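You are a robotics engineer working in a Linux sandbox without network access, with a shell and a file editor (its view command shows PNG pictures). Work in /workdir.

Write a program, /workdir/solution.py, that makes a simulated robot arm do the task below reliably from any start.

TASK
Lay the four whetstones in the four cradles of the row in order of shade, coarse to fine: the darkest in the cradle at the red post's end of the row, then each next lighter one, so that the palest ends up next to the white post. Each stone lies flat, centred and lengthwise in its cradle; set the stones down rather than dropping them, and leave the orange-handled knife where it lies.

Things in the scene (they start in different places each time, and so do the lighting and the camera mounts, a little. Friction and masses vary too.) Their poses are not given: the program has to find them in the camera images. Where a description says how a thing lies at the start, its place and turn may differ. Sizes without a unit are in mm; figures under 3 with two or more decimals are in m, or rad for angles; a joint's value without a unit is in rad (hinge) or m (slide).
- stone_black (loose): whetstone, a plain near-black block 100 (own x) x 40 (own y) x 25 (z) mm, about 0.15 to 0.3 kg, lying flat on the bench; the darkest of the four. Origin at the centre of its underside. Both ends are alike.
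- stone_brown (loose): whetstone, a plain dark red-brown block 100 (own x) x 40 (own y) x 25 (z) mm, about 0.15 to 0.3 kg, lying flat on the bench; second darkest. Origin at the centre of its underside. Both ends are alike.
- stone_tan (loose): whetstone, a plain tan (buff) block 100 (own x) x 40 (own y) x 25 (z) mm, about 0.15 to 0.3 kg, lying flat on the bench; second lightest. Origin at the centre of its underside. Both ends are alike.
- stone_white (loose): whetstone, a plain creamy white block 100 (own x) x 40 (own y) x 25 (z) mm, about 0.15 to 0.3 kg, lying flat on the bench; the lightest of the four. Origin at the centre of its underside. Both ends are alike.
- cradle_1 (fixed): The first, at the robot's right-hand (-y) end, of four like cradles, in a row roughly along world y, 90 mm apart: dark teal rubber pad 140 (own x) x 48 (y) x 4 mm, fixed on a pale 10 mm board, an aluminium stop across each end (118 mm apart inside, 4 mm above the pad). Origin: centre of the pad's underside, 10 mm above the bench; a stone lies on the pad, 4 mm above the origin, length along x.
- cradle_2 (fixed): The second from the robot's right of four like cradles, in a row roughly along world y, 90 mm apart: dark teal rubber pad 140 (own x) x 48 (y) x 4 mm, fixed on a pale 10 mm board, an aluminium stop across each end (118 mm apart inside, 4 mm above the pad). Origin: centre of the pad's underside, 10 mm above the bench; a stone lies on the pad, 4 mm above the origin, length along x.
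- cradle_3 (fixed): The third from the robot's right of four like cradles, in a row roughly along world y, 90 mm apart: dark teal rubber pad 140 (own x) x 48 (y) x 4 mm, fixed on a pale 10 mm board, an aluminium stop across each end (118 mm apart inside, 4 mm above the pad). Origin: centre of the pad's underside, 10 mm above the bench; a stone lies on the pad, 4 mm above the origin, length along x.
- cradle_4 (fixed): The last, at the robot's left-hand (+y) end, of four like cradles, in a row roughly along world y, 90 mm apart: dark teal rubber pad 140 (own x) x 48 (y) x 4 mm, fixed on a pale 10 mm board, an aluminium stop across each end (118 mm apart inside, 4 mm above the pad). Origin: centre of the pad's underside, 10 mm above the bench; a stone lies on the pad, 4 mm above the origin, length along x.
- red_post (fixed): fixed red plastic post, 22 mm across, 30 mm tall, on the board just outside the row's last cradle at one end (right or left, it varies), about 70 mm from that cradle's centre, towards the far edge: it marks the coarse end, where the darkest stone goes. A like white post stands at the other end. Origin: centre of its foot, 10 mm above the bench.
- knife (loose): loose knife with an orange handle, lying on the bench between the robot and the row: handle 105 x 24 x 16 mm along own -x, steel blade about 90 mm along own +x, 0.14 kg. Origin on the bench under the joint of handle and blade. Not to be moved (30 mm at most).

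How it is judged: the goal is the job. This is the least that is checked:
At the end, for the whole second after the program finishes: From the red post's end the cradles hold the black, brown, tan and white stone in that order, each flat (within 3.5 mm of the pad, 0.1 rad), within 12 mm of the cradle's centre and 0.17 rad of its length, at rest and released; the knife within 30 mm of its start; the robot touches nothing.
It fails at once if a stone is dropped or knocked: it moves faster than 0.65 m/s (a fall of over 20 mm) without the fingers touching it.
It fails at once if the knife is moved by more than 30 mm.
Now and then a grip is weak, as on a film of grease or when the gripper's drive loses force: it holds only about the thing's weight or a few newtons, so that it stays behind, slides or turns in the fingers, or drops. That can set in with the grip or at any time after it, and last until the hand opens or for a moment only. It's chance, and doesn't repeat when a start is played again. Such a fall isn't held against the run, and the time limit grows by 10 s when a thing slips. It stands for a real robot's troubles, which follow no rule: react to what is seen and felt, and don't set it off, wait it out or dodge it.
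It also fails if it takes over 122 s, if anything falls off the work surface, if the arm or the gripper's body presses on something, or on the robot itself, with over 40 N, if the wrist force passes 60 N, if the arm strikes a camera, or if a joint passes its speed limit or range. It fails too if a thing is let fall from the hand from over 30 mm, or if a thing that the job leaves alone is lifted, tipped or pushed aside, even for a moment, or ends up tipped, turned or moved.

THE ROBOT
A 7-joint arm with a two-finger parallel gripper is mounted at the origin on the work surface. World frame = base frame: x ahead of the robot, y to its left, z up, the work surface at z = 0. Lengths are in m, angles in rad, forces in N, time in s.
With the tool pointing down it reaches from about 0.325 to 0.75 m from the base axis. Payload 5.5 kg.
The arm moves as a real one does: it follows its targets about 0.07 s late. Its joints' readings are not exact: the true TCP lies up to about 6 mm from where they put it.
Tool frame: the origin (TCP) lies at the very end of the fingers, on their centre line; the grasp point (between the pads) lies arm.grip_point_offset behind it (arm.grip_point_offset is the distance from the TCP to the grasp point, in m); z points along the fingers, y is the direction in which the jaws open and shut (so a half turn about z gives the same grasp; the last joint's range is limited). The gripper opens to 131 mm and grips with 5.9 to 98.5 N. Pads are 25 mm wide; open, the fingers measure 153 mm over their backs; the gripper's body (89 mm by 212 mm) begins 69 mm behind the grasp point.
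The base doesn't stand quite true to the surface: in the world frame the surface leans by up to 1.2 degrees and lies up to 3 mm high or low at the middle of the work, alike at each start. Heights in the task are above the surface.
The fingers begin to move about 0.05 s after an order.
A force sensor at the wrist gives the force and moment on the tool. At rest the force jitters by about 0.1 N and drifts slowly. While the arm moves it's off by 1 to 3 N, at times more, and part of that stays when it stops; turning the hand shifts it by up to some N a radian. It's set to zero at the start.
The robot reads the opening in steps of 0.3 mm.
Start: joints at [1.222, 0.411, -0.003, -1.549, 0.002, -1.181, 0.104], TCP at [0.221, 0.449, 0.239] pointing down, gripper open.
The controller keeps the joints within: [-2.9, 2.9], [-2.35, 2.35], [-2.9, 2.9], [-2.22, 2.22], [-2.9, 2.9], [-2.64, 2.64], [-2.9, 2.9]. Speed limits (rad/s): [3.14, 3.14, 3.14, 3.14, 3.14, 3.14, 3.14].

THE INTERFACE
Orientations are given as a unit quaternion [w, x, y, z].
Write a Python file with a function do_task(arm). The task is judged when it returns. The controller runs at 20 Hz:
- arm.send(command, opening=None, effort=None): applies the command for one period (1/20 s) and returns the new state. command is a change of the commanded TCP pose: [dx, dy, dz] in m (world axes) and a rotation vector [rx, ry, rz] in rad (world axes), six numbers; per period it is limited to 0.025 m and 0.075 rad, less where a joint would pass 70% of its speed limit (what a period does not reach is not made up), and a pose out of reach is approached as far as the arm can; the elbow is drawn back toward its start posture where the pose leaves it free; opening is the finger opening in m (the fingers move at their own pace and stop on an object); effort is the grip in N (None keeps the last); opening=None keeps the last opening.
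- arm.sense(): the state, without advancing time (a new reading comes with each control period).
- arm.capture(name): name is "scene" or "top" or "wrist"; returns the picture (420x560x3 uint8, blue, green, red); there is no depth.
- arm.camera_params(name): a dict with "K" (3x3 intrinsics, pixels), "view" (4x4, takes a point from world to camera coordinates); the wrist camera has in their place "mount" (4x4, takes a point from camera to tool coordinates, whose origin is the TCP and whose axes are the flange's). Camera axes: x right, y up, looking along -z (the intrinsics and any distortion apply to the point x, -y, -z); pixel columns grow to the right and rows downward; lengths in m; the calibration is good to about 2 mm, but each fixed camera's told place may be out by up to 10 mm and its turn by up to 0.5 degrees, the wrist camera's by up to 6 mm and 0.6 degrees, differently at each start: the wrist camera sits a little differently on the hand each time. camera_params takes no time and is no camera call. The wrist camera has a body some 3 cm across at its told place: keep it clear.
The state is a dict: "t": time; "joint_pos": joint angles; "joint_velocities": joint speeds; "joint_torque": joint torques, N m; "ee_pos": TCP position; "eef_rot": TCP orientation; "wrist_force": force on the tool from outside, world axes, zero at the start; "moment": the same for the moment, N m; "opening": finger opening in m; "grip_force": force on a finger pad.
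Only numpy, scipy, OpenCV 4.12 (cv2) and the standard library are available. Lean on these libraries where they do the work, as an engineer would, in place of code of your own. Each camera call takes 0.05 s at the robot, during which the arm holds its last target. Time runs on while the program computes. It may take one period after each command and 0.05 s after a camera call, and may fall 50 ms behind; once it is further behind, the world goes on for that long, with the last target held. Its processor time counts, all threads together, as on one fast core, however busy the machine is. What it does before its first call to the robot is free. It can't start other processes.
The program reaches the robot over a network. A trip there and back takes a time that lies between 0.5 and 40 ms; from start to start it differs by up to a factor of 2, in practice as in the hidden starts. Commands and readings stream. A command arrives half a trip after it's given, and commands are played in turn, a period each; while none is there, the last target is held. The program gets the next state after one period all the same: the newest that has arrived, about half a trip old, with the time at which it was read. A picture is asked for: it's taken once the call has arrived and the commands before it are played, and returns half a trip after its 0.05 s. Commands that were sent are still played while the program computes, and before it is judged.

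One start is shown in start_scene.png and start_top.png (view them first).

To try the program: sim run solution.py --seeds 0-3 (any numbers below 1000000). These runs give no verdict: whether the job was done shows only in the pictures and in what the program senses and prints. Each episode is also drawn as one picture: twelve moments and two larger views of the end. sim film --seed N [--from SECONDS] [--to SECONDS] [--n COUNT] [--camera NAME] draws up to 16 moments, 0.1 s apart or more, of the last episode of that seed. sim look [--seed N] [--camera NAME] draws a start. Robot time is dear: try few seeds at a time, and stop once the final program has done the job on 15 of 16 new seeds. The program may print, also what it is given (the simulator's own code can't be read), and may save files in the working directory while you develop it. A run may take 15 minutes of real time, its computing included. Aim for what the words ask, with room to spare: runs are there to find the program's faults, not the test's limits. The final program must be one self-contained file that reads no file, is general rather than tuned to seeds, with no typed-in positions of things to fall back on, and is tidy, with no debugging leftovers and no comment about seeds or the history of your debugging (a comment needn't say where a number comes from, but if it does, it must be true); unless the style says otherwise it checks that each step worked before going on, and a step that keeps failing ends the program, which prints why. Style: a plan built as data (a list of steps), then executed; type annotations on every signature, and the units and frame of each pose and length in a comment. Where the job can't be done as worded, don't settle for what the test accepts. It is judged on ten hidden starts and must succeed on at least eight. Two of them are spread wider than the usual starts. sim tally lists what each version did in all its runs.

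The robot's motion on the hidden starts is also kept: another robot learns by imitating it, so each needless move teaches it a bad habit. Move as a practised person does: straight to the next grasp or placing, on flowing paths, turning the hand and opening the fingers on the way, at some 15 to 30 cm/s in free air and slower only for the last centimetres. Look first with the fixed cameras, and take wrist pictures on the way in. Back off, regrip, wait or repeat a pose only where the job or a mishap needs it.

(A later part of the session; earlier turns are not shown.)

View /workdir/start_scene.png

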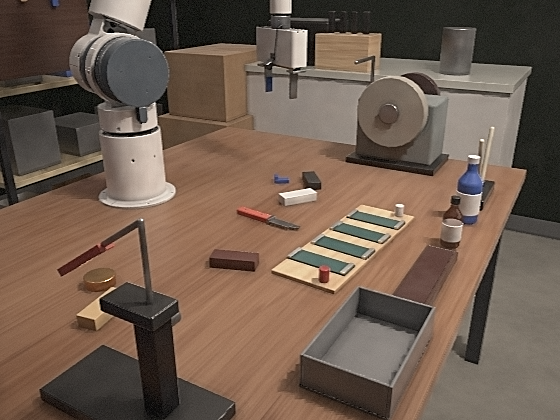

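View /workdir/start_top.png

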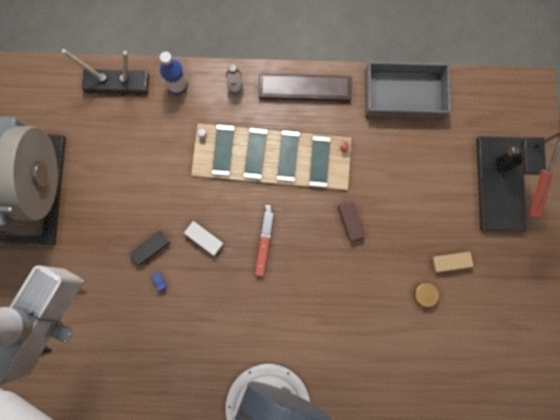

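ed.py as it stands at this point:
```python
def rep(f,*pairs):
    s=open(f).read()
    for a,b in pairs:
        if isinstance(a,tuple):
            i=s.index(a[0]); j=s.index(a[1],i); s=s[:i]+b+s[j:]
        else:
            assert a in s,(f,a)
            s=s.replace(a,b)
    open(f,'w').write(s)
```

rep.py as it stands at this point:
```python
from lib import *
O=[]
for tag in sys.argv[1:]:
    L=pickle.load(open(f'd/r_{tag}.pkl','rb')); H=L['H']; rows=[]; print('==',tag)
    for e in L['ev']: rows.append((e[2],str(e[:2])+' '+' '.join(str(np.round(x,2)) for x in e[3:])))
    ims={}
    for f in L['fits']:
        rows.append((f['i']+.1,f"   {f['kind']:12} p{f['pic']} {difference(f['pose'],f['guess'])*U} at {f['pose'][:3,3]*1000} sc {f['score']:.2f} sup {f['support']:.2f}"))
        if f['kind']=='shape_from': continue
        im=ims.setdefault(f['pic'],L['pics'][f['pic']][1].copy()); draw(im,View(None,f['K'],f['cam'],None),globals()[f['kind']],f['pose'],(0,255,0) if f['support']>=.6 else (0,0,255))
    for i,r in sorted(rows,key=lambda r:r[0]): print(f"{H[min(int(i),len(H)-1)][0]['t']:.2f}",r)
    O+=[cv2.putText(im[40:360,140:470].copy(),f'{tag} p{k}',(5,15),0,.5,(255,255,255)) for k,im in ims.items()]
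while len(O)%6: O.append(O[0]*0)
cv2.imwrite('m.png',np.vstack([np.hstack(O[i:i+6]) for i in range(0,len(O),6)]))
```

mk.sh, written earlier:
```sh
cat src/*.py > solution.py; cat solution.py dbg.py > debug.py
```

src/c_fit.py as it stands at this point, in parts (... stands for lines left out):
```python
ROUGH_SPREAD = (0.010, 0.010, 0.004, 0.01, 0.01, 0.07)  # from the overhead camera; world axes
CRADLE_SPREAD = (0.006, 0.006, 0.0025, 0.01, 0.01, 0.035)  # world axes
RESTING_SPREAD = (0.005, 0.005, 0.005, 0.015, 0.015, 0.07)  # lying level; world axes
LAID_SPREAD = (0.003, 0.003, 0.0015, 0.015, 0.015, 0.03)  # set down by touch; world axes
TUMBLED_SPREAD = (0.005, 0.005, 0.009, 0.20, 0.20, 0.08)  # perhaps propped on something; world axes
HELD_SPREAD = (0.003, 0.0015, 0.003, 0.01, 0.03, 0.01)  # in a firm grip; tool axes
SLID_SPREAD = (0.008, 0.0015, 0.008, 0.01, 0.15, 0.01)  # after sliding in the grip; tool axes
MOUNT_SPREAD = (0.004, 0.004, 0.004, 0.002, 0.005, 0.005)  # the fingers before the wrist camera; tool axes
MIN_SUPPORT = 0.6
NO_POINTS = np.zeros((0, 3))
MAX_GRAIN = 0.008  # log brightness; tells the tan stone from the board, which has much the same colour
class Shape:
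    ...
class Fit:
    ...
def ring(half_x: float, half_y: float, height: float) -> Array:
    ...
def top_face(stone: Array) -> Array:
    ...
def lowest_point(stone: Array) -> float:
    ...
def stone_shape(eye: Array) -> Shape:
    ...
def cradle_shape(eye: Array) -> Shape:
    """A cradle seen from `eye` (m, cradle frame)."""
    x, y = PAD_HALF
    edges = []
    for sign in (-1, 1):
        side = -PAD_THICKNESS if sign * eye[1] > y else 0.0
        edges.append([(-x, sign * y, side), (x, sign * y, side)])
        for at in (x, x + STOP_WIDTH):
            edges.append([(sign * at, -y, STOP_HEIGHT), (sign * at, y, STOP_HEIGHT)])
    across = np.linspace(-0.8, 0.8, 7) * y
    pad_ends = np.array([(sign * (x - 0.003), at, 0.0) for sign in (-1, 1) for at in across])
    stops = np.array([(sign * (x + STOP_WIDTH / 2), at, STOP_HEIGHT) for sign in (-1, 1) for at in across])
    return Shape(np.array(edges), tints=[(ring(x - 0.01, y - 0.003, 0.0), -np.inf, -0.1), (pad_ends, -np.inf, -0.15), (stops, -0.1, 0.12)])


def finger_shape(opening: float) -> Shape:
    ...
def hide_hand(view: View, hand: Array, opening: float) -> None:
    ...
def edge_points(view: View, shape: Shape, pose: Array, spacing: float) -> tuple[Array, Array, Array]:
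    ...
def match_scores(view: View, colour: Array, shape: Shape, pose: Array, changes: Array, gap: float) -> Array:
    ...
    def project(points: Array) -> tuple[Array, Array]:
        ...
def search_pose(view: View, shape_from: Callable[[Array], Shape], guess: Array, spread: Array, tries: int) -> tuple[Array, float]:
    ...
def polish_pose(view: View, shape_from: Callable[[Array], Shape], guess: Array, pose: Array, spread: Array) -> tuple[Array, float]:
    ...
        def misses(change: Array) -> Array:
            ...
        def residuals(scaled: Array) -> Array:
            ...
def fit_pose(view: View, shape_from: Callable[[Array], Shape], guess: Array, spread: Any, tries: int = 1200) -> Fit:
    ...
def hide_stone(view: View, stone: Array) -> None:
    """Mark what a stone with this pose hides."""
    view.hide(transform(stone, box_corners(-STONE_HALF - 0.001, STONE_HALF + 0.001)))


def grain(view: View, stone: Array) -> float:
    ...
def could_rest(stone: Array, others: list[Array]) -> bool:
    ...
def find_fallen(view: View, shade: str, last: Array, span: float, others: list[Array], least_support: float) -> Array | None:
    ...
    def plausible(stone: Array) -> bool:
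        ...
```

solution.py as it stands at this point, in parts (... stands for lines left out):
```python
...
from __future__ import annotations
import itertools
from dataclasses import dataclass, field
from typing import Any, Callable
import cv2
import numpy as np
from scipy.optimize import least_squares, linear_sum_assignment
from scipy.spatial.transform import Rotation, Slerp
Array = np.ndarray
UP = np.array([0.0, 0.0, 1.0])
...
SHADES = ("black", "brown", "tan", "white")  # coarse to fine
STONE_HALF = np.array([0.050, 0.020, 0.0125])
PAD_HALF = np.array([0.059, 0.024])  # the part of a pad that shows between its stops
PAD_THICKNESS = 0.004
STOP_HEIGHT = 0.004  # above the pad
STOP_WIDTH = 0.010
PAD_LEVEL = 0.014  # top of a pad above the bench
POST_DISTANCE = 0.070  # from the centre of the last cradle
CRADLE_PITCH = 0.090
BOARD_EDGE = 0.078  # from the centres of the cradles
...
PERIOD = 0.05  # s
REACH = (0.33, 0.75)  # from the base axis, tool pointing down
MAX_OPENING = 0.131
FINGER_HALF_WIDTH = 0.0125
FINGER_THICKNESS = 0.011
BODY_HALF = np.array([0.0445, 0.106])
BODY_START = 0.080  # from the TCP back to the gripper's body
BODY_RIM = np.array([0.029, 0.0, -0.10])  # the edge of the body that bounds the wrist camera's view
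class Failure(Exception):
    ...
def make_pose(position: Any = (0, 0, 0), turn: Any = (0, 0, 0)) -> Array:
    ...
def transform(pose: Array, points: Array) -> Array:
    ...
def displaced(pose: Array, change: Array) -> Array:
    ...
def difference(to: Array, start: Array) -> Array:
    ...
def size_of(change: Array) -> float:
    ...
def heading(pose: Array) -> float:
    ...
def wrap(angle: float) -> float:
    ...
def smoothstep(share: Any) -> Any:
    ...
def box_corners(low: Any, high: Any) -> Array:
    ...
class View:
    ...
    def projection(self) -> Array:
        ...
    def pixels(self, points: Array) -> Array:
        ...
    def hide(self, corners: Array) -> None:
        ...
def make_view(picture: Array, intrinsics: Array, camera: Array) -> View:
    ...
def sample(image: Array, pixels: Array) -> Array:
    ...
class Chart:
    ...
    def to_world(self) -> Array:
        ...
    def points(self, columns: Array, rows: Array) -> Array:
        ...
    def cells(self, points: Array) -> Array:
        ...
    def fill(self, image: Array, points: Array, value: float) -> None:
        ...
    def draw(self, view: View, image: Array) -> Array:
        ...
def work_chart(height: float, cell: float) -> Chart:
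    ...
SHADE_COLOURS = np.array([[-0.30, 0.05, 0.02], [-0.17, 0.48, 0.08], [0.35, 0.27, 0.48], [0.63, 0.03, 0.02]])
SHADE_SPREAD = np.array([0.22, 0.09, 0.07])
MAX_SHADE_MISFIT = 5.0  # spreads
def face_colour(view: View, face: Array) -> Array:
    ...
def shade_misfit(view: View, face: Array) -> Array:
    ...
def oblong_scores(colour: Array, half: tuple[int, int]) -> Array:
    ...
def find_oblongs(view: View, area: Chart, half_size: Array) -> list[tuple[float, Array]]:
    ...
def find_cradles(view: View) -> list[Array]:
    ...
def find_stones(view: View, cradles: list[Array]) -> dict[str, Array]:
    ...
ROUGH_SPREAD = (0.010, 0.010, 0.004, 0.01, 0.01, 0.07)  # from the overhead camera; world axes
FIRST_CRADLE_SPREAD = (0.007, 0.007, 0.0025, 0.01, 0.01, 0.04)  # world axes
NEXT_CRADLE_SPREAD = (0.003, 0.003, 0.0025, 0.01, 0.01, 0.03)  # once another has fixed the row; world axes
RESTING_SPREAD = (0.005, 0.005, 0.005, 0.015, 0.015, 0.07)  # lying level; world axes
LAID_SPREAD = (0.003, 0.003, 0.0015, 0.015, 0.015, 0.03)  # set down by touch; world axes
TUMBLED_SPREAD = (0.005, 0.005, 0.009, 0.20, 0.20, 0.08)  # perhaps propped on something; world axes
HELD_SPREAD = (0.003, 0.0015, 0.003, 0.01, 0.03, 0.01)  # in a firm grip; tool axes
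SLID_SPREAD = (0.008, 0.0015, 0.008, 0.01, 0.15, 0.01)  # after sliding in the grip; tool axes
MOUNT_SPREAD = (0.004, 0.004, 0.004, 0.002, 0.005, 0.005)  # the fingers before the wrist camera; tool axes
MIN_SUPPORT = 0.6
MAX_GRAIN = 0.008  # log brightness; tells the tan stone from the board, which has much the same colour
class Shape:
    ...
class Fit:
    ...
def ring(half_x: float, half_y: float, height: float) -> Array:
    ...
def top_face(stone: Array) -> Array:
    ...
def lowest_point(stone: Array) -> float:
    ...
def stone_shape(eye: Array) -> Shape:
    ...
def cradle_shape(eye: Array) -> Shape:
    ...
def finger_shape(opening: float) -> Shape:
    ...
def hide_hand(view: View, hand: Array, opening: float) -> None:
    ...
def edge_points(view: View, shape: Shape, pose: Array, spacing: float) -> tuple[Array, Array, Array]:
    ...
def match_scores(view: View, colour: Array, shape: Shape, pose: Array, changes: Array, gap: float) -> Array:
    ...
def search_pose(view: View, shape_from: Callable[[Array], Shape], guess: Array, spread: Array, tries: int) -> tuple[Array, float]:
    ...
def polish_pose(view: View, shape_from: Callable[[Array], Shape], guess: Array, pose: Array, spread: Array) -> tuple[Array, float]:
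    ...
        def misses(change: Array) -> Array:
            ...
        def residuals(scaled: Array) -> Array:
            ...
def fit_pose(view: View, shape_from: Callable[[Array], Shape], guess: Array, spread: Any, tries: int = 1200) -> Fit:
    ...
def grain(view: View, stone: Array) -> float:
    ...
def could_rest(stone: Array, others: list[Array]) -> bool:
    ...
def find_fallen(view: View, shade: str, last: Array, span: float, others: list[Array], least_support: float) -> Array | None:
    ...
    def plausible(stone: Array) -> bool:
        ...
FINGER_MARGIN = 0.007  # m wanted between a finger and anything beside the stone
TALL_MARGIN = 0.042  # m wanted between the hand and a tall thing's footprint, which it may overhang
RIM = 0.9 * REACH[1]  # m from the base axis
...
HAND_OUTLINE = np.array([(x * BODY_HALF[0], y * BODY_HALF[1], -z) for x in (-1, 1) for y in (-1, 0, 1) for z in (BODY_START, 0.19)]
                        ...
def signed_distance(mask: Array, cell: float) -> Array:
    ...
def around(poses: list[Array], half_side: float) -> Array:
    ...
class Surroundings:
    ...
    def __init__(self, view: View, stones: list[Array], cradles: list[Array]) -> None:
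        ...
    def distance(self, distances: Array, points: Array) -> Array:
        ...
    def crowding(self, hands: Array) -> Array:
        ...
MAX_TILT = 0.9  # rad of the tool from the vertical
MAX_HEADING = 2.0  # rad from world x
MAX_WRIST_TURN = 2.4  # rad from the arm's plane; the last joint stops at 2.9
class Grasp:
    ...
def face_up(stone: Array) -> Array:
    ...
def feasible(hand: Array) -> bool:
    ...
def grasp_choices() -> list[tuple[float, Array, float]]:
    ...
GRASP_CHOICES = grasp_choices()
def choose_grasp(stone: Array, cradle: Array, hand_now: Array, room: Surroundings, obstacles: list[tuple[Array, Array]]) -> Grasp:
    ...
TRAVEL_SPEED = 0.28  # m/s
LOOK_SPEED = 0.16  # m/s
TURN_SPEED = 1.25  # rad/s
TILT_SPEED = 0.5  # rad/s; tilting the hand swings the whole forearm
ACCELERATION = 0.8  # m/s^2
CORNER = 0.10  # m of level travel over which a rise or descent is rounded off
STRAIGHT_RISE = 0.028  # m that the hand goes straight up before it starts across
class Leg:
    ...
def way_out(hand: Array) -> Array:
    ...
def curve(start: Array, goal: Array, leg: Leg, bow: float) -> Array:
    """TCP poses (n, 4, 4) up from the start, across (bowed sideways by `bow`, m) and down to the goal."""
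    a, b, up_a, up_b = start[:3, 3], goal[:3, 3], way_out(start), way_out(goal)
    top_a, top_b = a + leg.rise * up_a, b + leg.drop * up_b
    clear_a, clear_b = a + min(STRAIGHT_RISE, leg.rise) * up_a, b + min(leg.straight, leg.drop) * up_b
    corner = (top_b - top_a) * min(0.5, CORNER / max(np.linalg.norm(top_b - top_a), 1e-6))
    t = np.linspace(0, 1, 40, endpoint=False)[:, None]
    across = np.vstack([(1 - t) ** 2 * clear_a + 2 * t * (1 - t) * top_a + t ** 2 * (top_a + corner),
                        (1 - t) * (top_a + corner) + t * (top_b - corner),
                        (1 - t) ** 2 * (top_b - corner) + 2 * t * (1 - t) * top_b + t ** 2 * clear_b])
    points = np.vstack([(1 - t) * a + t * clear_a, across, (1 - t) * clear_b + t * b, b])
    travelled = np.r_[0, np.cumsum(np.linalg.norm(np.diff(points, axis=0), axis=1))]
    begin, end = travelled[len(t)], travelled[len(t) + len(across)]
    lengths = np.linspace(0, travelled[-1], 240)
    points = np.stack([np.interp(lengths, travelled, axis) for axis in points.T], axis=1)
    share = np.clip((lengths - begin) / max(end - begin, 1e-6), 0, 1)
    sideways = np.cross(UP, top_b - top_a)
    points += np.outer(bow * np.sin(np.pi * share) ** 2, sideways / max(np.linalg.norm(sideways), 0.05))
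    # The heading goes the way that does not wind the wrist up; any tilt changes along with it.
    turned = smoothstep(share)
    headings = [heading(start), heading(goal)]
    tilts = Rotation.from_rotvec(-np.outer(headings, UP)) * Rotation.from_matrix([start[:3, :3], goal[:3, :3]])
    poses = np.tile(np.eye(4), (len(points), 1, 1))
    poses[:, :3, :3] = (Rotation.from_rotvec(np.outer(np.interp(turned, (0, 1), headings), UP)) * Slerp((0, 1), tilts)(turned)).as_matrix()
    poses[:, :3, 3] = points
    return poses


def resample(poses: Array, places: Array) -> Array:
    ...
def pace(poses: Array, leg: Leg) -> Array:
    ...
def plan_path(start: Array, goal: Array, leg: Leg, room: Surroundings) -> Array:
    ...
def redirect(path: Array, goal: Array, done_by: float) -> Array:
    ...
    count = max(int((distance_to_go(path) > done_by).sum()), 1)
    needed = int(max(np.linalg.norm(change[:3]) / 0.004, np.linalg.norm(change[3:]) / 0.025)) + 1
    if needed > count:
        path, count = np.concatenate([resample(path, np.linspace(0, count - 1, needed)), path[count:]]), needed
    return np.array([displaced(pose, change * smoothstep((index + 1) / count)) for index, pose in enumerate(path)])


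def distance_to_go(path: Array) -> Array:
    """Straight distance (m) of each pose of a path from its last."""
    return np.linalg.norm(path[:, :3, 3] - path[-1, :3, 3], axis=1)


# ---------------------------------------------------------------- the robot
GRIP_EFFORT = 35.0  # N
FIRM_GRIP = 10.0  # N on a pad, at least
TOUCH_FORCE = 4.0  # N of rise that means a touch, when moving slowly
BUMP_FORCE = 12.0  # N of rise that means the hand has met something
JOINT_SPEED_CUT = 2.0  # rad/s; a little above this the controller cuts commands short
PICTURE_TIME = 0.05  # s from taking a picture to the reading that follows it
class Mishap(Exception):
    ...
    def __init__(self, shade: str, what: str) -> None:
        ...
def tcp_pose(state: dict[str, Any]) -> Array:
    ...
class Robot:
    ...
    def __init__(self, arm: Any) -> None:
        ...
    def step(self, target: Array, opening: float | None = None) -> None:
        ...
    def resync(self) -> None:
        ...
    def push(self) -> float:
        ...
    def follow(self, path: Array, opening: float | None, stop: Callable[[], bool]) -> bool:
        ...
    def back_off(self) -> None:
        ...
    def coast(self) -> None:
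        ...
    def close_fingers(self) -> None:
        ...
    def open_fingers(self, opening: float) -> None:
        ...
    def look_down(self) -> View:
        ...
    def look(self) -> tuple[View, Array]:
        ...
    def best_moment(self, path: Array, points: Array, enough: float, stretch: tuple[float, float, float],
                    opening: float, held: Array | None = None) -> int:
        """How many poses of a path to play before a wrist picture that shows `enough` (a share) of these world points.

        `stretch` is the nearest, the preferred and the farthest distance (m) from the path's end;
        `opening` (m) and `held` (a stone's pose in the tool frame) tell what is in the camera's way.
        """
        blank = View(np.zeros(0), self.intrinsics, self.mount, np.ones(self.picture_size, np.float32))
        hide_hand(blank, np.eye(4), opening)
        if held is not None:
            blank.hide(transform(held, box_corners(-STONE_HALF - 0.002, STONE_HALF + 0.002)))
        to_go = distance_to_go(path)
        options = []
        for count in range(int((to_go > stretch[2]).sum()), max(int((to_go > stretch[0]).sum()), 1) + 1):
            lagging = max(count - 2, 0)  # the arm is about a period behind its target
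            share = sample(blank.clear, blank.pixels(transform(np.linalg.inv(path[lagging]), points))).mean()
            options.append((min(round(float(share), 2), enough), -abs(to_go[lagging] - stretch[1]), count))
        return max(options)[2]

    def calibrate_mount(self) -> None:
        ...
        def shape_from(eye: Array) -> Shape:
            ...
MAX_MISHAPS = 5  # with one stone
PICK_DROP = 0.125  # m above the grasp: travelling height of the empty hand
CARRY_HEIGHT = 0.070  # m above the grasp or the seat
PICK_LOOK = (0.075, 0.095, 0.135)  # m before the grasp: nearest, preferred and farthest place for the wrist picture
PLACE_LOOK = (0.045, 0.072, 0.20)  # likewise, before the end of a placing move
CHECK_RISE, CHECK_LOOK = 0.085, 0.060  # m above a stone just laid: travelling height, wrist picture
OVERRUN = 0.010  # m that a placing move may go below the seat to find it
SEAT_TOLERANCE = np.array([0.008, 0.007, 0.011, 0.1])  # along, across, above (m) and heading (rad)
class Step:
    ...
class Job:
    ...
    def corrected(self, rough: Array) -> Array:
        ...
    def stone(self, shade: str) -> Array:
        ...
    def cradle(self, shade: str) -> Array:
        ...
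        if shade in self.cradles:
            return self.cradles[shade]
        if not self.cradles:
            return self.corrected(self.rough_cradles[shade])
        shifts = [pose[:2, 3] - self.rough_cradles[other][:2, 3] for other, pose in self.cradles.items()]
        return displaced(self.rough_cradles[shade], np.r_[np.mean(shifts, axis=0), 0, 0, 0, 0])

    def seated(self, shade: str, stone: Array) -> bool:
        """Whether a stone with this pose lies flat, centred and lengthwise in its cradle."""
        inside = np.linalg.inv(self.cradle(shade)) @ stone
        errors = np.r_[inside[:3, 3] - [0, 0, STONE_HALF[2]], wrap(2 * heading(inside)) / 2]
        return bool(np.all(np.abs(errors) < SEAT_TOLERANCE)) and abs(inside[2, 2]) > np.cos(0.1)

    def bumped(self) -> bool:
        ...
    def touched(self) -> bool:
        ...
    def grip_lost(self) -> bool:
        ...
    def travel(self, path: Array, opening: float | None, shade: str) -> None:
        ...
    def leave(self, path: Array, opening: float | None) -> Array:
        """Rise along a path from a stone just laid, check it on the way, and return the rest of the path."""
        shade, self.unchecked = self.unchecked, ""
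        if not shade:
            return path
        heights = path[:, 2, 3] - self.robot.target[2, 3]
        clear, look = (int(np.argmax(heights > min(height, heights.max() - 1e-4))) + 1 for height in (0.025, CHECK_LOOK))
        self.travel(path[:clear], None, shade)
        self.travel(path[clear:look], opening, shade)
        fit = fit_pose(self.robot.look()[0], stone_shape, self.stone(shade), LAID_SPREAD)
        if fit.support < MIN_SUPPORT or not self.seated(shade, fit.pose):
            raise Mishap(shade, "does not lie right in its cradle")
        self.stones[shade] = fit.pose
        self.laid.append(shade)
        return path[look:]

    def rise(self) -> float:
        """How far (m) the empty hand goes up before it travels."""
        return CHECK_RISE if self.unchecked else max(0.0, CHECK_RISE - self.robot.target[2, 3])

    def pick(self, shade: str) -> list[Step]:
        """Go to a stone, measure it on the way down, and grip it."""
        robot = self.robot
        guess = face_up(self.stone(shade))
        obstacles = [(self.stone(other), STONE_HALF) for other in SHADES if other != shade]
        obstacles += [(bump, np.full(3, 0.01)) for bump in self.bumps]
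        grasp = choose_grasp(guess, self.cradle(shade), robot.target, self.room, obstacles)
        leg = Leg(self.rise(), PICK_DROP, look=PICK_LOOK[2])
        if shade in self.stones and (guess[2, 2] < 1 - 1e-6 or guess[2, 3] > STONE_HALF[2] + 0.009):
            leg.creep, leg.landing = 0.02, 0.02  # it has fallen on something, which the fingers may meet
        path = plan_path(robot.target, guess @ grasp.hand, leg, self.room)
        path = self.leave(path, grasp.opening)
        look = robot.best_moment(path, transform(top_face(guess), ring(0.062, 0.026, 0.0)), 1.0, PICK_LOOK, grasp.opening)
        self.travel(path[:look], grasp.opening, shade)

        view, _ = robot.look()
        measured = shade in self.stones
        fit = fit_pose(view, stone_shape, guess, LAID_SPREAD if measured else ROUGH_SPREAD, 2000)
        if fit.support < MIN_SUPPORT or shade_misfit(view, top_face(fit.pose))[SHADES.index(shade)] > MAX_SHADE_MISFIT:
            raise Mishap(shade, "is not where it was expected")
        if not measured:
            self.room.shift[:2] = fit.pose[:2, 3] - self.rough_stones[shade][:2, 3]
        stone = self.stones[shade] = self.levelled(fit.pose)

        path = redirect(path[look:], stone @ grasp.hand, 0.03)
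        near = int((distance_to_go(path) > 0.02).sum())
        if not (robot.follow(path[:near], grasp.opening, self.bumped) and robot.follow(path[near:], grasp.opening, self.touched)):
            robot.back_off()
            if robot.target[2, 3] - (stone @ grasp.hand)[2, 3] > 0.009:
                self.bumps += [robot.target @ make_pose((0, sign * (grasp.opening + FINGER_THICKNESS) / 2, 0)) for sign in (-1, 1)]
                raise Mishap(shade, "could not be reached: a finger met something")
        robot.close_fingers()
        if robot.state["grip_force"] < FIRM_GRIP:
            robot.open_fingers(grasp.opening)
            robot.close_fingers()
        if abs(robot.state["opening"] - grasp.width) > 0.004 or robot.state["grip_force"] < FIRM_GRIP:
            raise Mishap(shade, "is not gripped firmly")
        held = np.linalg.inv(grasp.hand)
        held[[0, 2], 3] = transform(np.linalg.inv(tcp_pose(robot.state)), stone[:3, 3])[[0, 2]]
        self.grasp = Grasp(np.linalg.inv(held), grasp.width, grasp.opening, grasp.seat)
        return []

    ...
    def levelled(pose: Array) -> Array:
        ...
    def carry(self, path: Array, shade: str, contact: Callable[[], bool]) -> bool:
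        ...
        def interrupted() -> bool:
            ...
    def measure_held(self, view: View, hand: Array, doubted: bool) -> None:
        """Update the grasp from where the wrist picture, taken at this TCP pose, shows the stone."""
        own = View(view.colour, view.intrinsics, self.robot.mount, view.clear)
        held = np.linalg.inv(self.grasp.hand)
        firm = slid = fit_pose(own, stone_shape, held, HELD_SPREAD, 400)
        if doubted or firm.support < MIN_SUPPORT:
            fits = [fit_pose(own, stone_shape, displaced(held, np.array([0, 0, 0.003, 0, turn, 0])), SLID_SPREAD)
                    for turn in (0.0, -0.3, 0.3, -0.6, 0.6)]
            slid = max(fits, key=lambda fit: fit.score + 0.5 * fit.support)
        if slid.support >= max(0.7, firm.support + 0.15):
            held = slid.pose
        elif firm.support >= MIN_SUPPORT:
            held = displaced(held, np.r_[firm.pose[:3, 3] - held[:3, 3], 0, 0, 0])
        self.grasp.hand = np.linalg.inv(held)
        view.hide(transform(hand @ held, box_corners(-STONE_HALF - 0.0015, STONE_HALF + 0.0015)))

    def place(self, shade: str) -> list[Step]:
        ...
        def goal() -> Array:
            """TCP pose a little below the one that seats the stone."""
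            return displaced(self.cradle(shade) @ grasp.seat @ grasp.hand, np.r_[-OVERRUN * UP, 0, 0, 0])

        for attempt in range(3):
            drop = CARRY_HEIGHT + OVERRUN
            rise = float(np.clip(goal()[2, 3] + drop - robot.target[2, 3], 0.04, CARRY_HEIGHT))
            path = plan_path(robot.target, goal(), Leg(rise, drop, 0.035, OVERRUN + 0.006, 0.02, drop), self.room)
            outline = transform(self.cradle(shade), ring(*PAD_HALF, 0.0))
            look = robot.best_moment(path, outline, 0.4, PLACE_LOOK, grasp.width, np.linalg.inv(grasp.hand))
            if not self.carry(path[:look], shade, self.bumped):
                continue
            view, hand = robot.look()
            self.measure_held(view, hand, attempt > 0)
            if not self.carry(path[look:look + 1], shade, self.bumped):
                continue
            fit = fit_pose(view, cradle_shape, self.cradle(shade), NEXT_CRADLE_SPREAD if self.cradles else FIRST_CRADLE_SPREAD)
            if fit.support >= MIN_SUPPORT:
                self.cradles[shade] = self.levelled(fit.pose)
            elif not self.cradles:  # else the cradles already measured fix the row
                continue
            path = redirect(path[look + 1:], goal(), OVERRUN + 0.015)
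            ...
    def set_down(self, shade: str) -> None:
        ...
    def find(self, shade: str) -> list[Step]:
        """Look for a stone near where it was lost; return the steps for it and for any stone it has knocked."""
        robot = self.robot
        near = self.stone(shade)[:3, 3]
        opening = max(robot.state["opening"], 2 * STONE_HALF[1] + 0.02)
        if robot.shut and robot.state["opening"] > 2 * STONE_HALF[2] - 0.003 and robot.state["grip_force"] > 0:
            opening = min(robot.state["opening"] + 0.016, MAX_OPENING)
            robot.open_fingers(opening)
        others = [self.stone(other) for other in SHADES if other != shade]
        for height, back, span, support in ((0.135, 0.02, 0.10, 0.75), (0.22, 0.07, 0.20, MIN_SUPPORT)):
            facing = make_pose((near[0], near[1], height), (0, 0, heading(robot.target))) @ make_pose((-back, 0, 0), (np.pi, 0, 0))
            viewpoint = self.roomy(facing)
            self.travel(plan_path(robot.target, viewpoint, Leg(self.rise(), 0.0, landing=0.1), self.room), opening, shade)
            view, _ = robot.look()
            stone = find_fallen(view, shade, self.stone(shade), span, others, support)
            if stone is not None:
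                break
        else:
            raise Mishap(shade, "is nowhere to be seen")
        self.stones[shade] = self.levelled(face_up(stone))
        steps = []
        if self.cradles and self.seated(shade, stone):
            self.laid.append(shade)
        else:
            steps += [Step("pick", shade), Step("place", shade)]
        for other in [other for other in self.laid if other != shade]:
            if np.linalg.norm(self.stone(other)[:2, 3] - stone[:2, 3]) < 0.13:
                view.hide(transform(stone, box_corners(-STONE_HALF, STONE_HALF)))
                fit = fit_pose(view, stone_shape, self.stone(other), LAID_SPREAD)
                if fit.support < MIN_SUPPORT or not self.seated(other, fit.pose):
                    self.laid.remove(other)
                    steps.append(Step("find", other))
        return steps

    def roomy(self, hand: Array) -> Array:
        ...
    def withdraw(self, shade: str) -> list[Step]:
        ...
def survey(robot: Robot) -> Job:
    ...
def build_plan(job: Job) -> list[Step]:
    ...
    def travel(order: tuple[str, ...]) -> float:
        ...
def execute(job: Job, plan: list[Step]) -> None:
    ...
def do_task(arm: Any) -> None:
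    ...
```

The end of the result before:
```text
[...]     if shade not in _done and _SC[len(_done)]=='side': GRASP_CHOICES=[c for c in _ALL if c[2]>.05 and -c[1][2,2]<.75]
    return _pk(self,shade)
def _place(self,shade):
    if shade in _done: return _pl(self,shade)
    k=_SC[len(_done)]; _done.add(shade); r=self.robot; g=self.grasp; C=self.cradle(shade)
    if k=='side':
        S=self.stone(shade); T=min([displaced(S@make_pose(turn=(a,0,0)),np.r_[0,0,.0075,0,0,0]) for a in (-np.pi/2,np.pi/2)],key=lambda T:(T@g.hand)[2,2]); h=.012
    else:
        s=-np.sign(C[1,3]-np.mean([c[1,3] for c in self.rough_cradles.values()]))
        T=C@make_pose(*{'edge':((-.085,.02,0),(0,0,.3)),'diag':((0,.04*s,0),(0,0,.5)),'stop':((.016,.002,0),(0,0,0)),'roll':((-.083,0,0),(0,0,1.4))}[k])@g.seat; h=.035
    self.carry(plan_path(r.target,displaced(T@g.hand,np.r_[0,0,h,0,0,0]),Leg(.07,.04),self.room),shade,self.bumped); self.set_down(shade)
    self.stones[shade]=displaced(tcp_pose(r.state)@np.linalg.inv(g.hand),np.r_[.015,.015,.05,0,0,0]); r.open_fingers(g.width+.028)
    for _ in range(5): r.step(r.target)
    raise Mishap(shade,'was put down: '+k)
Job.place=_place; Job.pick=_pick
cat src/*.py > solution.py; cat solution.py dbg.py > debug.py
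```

```bash
cd /workdir; python3 - <<'E'
from ed import rep
rep('src/e_run.py',
("""            fit = fit_pose(view, cradle_shape, self.cradle(shade), NEXT_CRADLE_SPREAD if self.cradles else FIRST_CRADLE_SPREAD)
            if fit.support >= MIN_SUPPORT:
                self.cradles[shade] = self.levelled(fit.pose)
            elif not self.cradles:  # else the cradles already measured fix the row
                continue
""","""            self.measure_cradle(view, shade)
            if not self.cradles:  # else the cradles already measured fix the row
                continue
"""),
("""        view.hide(transform(hand @ held, box_corners(-STONE_HALF - 0.0015, STONE_HALF + 0.0015)))
""","""        hide_stone(view, hand @ held)
"""),
("""            blank.hide(transform(held, box_corners(-STONE_HALF - 0.002, STONE_HALF + 0.002)))
""","""            hide_stone(blank, held)
"""),
("""    def seated(self""",'''    def measure_cradle(self, view: View, shade: str) -> None:
        """Update the pose of a stone's cradle, if the wrist picture shows enough of it."""
        fit = fit_pose(view, cradle_shape, self.cradle(shade), CRADLE_SPREAD)
        if fit.support >= MIN_SUPPORT:
            self.cradles[shade] = self.levelled(fit.pose)

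    def seated(self'''),
(("        clear, look = (int(np.argmax(heights","    def rise(self)"),
'''        clear, look = (int(np.argmax(heights > min(height, heights.max() - 1e-4))) + 1 for height in (0.025, CHECK_LOOK))
        self.travel(path[:clear], None, shade)
        self.travel(path[clear:look], opening, shade)
        view, _ = self.robot.look()
        fit = fit_pose(view, stone_shape, self.stone(shade), LAID_SPREAD)
        self.travel(path[look:look + 1], opening, shade)
        hide_stone(view, fit.pose)
        self.measure_cradle(view, shade)
        if fit.support < MIN_SUPPORT or not self.seated(shade, fit.pose):
            raise Mishap(shade, "does not lie right in its cradle")
        self.stones[shade] = fit.pose
        self.laid.append(shade)
        return path[min(look + 1, len(path) - 1):]

'''),
("""        steps = []
        if self.cradles and self.seated(shade, stone):
""","""        hide_stone(view, stone)
        if np.linalg.norm(stone[:2, 3] - self.cradle(shade)[:2, 3]) < STONE_HALF[0]:
            self.measure_cradle(view, shade)
        steps = []
        if self.cradles and self.seated(shade, stone):
"""),
("""                view.hide(transform(stone, box_corners(-STONE_HALF, STONE_HALF)))
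""",""),
("path = redirect(path[look:], stone @ grasp.hand, 0.03)","path = redirect(rest_of(path, look), stone @ grasp.hand, 0.03)"),
("path = redirect(path[look + 1:], goal()","path = redirect(rest_of(path, look + 1), goal()"),
("return path[min(look + 1, len(path) - 1):]","return rest_of(path, look + 1)"),
("""        for count in range(int((to_go > stretch[2]).sum()), max(int((to_go > stretch[0]).sum()), 1) + 1):""",
"""        for count in range(int((to_go > stretch[2]).sum()), max(int((to_go > stretch[0]).sum()), 1) + 1):"""),
)
rep('src/d_plan.py',("def distance_to_go(",'''def rest_of(path: Array, played: int) -> Array:
    """What is left of a path after so many poses; at least its last pose."""
    return path[min(played, len(path) - 1):]


def distance_to_go('''))
rep('src/c_fit.py',("""    return Shape(np.array(edges), tints=[(ring(x - 0.01, y - 0.003, 0.0), -np.inf, -0.1), (pad_ends, -np.inf, -0.15), (stops, -0.1, 0.12)])
""","""    pad = ring(x - 0.01, y - 0.003, 0.0)
    return Shape(np.array(edges), tints=[(pad, -np.inf, -0.1), (pad_ends, -np.inf, -0.15), (stops, -0.1, 0.12)])
"""),("-STONE_HALF - 0.001, STONE_HALF + 0.001","-STONE_HALF - 0.0012, STONE_HALF + 0.0012"))
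E
sh mk.sh; python3 -m pyflakes solution.py 2>&1 | head; awk 'length>135{print FILENAME": "FNR": "length}' solution.py; cat t14.py | head -60; cat summ.py; sim tally | tail -30
```

```text
solution.py: 728: 139
from lib import *
rng=np.random.default_rng(1); E={'place':[],'check':[]}
for fn in sorted(glob.glob('d/r_*')):
    L=pickle.load(open(fn,'rb')); tag=fn[4:-4]
    if 'cradles' not in L: continue
    for e in L['ev']:
        if e[0]!='rel': continue
        C=L['cradles'][e[1]].copy()
        if (tag,e[1])==('4481877','white'): C[0,3]+=.010
        if (tag,e[1])==('4194894','brown'): C[0,3]-=.010
        a=[f for f in L['fits'] if f['i']<=e[2] and f['kind']=='cradle_shape'][-1]; b=[f for f in L['fits'] if f['i']>e[2]][0]
        for k,f in (('place',a),('check',b)):
            v=make_view(L['pics'][f['pic']][1],f['K'],f['cam']); v.clear=f['clear'].astype(np.float32)
            if k=='check': hide_stone(v,fit_pose(v,stone_shape,f['guess'],LAID_SPREAD).pose)
            r=[]
            for d in ((.009,.004),(-.009,-.005),(0,0)):
                t=time.time();F=fit_pose(v,cradle_shape,displaced(C,np.r_[d,0,0,0,.01]),CRADLE_SPREAD);t=time.time()-t; err=transform(np.linalg.inv(C),F.pose[:3,3])*1000; r.append((err,round(F.support,2))); E[k].append((np.hypot(*err[:2]),F.support))
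            if any(np.hypot(*x[0][:2])>3.5 or x[1]<.6 for x in r): print(tag,e[1],k,f['pic'],*r)
for k in E:
    a=np.array(E[k]); print(k,len(a),np.percentile(a[:,0],[50,90,99]),'bad accepted',((a[:,0]>5)&(a[:,1]>=.6)).sum(),'rejected',(a[:,1]<.6).sum(),t)
from lib import *
for tag in sys.argv[1:]:
    L=pickle.load(open(f'd/r_{tag}.pkl','rb')); H=L['H']; F=np.array([np.linalg.norm(h[0]['wrist_force']) for h in H]); T=np.array([h[0]['t'] for h in H])
    ev=[e for e in L['ev'] if e[0]!='rel']
    print(tag,'npics',len(L['pics']),'minsup',{k:round(min([f['support'] for f in L['fits'] if f['kind']==k and f['spread'][0]!=.005 and f['spread'][0]!=.008]),2) for k in ('shape_from','stone_shape','cradle_shape')},'maxgap %.2f'%np.diff(T).max(),'peaks',[f"{a[0][:2]}{F[a[2]+3:b[2]+3].max():.0f}" for a,b in zip(ev,ev[1:])])
    for e in L['ev']:
        if e[0]=='rel':
            f=[f for f in L['fits'] if f['i']>e[2]][0]; c=L['cradles'][e[1]]@make_pose((0,0,.0125))
            print(f"    {e[1]:6} w{e[4]} lean {e[5]:.2f} rel {e[3][:3]} seen {transform(np.linalg.inv(c),f['pose'][:3,3])*1000} {np.degrees(wrap(2*(heading(f['pose'])-heading(c)))/2):.1f} sup {f['support']:.2f}")
version 1, probe.py: 1 runs, on seeds 0; peak wrist force 0 N, highest fall 0 mm, largest shift of a thing to be left alone 0 mm
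version 2, probe.py: 9 runs, on seeds 1-9; peak wrist force 0 N, highest fall 0 mm, largest shift of a thing to be left alone 0 mm
version 3, collect.py: 2 runs, on seeds 3-4; peak wrist force 6 N, highest fall 0 mm, largest shift of a thing to be left alone 0 mm
version 4, debug.py: 2 runs, on seeds 3-4; peak wrist force 30 N, highest fall 0 mm, largest shift of a thing to be left alone 0 mm
version 5, debug.py: 4 runs, on seeds 104,106-107,118; peak wrist force 48 N, highest fall 1 mm, largest shift of a thing to be left alone 0 mm
version 6, debug.py: 6 runs, on seeds 104,106,121-122,127,143; peak wrist force 22 N, highest fall 0 mm, largest shift of a thing to be left alone 0 mm
version 7, odd1.py: 1 runs, on seeds 5; peak wrist force 26 N, highest fall 0 mm, largest shift of a thing to be left alone 0 mm
version 8, odd2.py: 1 runs, on seeds 7; peak wrist force 62 N, highest fall 0 mm, largest shift of a thing to be left alone 0 mm
version 9, odd1.py: 1 runs, on seeds 5; peak wrist force 34 N, highest fall 1 mm, largest shift of a thing to be left alone 0 mm
version 10, odd2.py: 1 runs, on seeds 7; peak wrist force 63 N, highest fall 0 mm, largest shift of a thing to be left alone 0 mm
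version 11, odd2.py: 1 runs, on seeds 7; peak wrist force 26 N, highest fall 2 mm, largest shift of a thing to be left alone 0 mm
The program as it stands hasn't run.
```

```bash
cd /workdir; sed -n 728p solution.py; python3 - <<'E'
from ed import rep
rep('src/d_plan.py',("""    poses[:, :3, :3] = (Rotation.from_rotvec(np.outer(np.interp(turned, (0, 1), headings), UP)) * Slerp((0, 1), tilts)(turned)).as_matrix()
""","""    yaws = Rotation.from_rotvec(np.outer(np.interp(turned, (0, 1), headings), UP))
    poses[:, :3, :3] = (yaws * Slerp((0, 1), tilts)(turned)).as_matrix()
"""))
E
sh mk.sh; (cat debug.py; sed "s/SCEN/['stop','roll','side','diag']/" odd.py) > odd2.py; sim run odd2.py --seeds 7 | tee out.txt; python3 summ.py $(awk '$1=="log"{print $2}' out.txt)
```

```text
    poses[:, :3, :3] = (Rotation.from_rotvec(np.outer(np.interp(turned, (0, 1), headings), UP)) * Slerp((0, 1), tilts)(turned)).as_matrix()
seed 7: ran (67.1 s, 2.67 s of it while the program computed)
  peaks (forces smoothed over 0.04 s; joint_speed as a share of its limit): {'wrist_N': 42.77, 'joint_speed': 0.74}
  printed:
    log 4628147
    8.3 s: the white stone was put down: stop
    22.4 s: the brown stone was put down: roll
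    37.1 s: the black stone was put down: side
    54.9 s: the tan stone was put down: diag
    All four stones were seen to lie in their cradles.
seed 7 drawn, picture: /workdir/pics/film_30_7.png
1 run
4628147 npics 22 minsup {'shape_from': 0.9, 'stone_shape': 0.71, 'cradle_shape': 0.91} maxgap 0.79 peaks ['pi26', 'fi3', 'pi4', 'pl7', 'pi18', 'fi3', 'pi48', 'pl8', 'pi15', 'fi2', 'pi5', 'pl13', 'pi24', 'fi4', 'pi4', 'pl10']
    white  w0.04 lean 0.00 rel [ 2.1 -2.   5.6] seen [ 2.8 -3.2  0.6] 0.6 sup 0.96
    brown  w0.04 lean 0.00 rel [ 1.8 -0.2  5.4] seen [3.4 1.3 4.4] 0.7 sup 0.89
    black  w0.1 lean 0.79 rel [-2.6  1.   1. ] seen [-3.4  0.5 -0.1] 0.6 sup 0.88
    tan    w0.1 lean 0.79 rel [ 2.3  0.5 -1.4] seen [ 1.6  3.8 -0.4] 0.1 sup 0.94
```

View /workdir/pics/film_30_7.png

```bash
cd /workdir; cat fz.py; python3 fz.py 20 4628147
```

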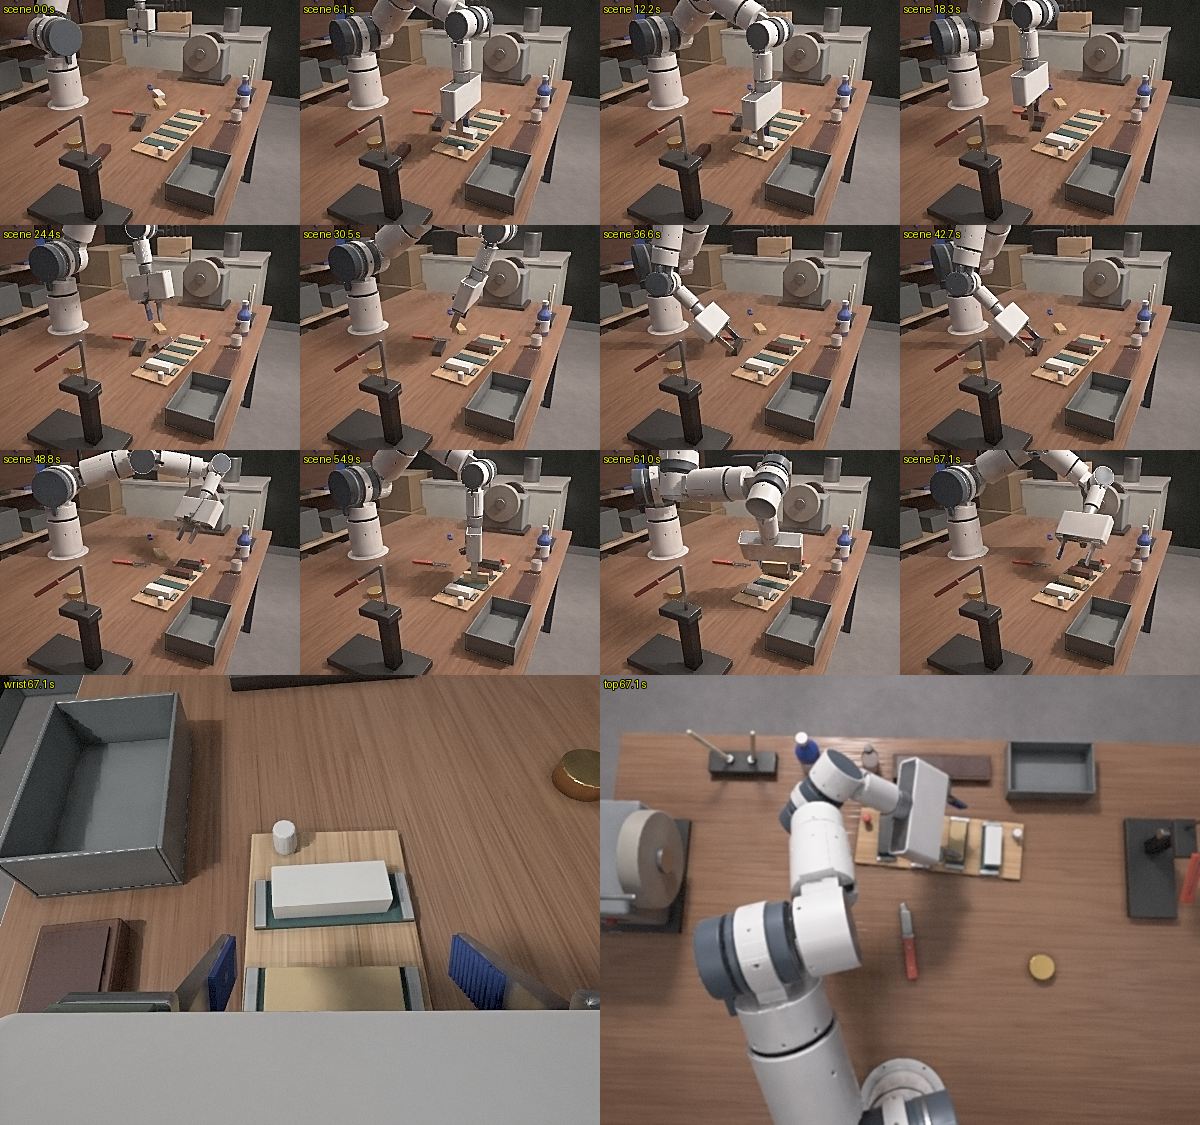

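```text
from lib import *
for tag in sys.argv[2:]:
  L=pickle.load(open(f'd/r_{tag}.pkl','rb')); H=L['H']; F=np.array([np.linalg.norm(h[0]['wrist_force']) for h in H]); k=np.convolve(F>float(sys.argv[1]),np.ones(9),'same')>0
  print(tag)
  for (s,c,o),u in zip(H,k):
    if u: print(f"{s['t']:.2f}",s['ee_pos']*1000,c*U,s['wrist_force'],round(s['opening']*1000,1),round(s['grip_force'],1),o)
4628147
3.02 [406.1 276.9  10.5] [ 0.   0.  -1.8  0.  -0.   0. ] [-0.3 -0.8 -0.4] 60.1 0.0 0.06
3.08 [406.1 276.8   8.1] [0.  0.  0.4 0.  0.  0. ] [ 0.6 -0.6 -1.1] 60.1 0.0 0.0
3.12 [405.6 276.5   6.6] [0.  0.  0.4 0.  0.  0. ] [ 0.  -0.7 -1.1] 57.2 0.0 0.0
3.17 [405.3 276.1   6.4] [0.  0.  0.4 0.  0.  0. ] [ 0.  -0.7  0.4] 49.0 0.0 0.0
3.23 [405.3 275.8   6.1] [0. 0. 0. 0. 0. 0.] [-1.9  3.6 25.3] 39.9 35.1 0.0
3.27 [405.3 275.8   6.1] [ 0.   0.   2.3 -0.   0.   0. ] [-0.8  0.8 10.1] 39.9 34.9 None
3.33 [405.2 275.7   6.2] [ 0.   0.   3.9 -0.   0.   0. ] [ 1.2  0.5 -2. ] 39.9 34.9 None
3.38 [404.4 275.    7.4] [-0.   0.   5.9 -0.   0.   0. ] [-0.3 -1.1 -3.3] 39.9 34.9 None
3.42 [404.  274.8  11.9] [ 0.   0.   7.9 -0.   0.   0. ] [-0.8 -0.3 -2.4] 39.9 34.9 None
26.19 [556.4 -25.5  23.4] [ 0.5 -0.1 -0.8  0.  -0.  -0. ] [-0.3 -0.1  0.6] 52.1 0.3 0.052000000000000005
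26.24 [556.8 -25.6  22.5] [ 0.5 -0.1 -0.8  0.  -0.  -0. ] [-0.2  0.1  0.6] 52.1 0.3 0.052000000000000005
26.29 [557.3 -25.8  21.6] [ 0.5 -0.1 -0.8  0.  -0.  -0. ] [-0.5 -0.3  0.9] 52.1 0.3 0.052000000000000005
26.34 [557.6 -26.   20.8] [ 0.5 -0.1 -0.8  0.  -0.  -0. ] [-7.9  5.4 15.1] 52.1 7.4 0.052000000000000005
26.39 [557.7 -26.   20.5] [-1.1  0.2  1.6  0.   0.   0. ] [-17.5  10.2  31.3] 52.1 15.4 None
26.44 [557.7 -26.   20.3] [0. 0. 1. 0. 0. 0.] [-20.2  15.   41.3] 52.1 20.6 0.0
26.49 [556.9 -25.9  19.9] [0. 0. 1. 0. 0. 0.] [-6.9  6.6 16.2] 49.2 8.2 0.0
26.54 [555.3 -26.6  18.8] [0. 0. 1. 0. 0. 0.] [1.4 0.9 2. ] 42.7 33.9 0.0
26.59 [554.6 -27.1  19.2] [-0.9  0.2  1.4 -0.   0.   0. ] [-0.4 -0.  -1.4] 42.7 33.3 None
26.64 [554.1 -27.   20. ] [ 0.4  2.1  4.9  0.2 -0.3  0.1] [-0.1 -0.3 -1.9] 42.7 33.3 None
51.45 [471.3 156.2  11.7] [ 0.   0.  -1.8 -0.   0.  -0. ] [-0.7 -0.1 -1.1] 60.1 0.0 0.06
51.50 [470.9 156.1   8.7] [0.  0.  0.4 0.  0.  0. ] [-0.9 -0.4 -0.7] 60.1 0.0 0.0
51.55 [470.3 155.8   6.8] [0.  0.  0.4 0.  0.  0. ] [-0.7 -0.4 -1.4] 57.2 0.0 0.0
51.60 [469.8 155.5   6.5] [0.  0.  0.4 0.  0.  0. ] [-0.6 -0.7  0.3] 49.0 0.0 0.0
51.65 [470.  155.3   6.2] [0. 0. 0. 0. 0. 0.] [-0.7  3.  24.1] 39.9 35.2 0.0
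51.70 [470.  155.3   6.2] [ 0.   0.   1.9 -0.   0.   0. ] [-1.   2.2 15.4] 39.9 35.0 None
51.75 [470.  155.3   6.3] [0.  0.  3.8 0.  0.  0. ] [0.9 1.4 4.1] 39.9 34.9 None
51.80 [468.8 154.7   6.8] [0.  0.  5.7 0.  0.  0. ] [-0.1 -0.8 -4.5] 39.9 34.9 None
51.85 [467.9 154.4  10.5] [0.  0.  7.7 0.  0.  0. ] [ 0.  -1.  -4.4] 39.9 34.9 None
```

```bash
cd /workdir; python3 - <<'E'
import ast,re
s=open('solution.py').read(); t=ast.parse(s)
for n in ast.walk(t):
    if isinstance(n,ast.FunctionDef):
        if n.returns is None or any(a.annotation is None and a.arg not in('self',) for a in n.args.args): print('ann',n.name)
        if not ast.get_docstring(n): print('doc',n.name)
        used={x.id for x in ast.walk(n) if isinstance(x,ast.Name) and isinstance(x.ctx,ast.Load)}
        for a in n.args.args:
            if a.arg not in used and a.arg!='self': print('unused arg',n.name,a.arg)
        for x in ast.walk(n):
            if isinstance(x,ast.Name) and isinstance(x.ctx,ast.Store) and x.id not in used and x.id!='_': print('unused var',n.name,x.id)
names=[n.name for n in ast.walk(t) if isinstance(n,(ast.FunctionDef,ast.ClassDef))]+[x.id for n in t.body if isinstance(n,ast.Assign) for y in n.targets for x in ast.walk(y) if isinstance(x,ast.Name)]+[a.asname or a.name for n in t.body if isinstance(n,(ast.Import,ast.ImportFrom)) for a in n.names]
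for k in names:
    if len(re.findall(r'\b'+k+r'\b',s))<2: print('unused',k)
print(re.findall(r'(?i).*(?:seed|debug|todo|open\().*',s))
E
grep -n -B3 '^# -----' solution.py | head -60
```

```text
doc __init__
doc __init__
doc __init__
unused arg withdraw shade
unused arg shape_from eye
unused do_task
unused annotations
[]
46-    """A step did not work; the message says why."""
47-
48-
49:# ---------------------------------------------------------------- geometry
--
100-    return np.array(list(itertools.product(*zip(low, high))))
101-
102-
103:# ---------------------------------------------------------------- pictures
--
177-    return Chart(make_pose((REACH[1] * 2 / 3, 0, height)), cell, int(2 * REACH[1] / cell))
178-
179-
180:# ---------------------------------------------------------------- finding things
--
277-    return stones
278-
279-
280:# ---------------------------------------------------------------- measuring poses
--
539-    return max(fits, key=lambda item: item[0])[1] if fits else None
540-
541-
542:# ---------------------------------------------------------------- room for the hand
--
599-        return np.maximum(TALL_MARGIN - self.distance(self.tall, points).min(axis=1), 0)
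600-
601-
602:# ---------------------------------------------------------------- grasps
--
674-    return min(options, key=lambda option: option[0])[1]
675-
676-
677:# ---------------------------------------------------------------- paths
--
794-    return np.linalg.norm(path[:, :3, 3] - path[-1, :3, 3], axis=1)
795-
796-
797:# ---------------------------------------------------------------- the robot
--
955-        self.mount = np.linalg.inv(fit.pose) @ self.mount
956-
957-
958:# ---------------------------------------------------------------- the job
```

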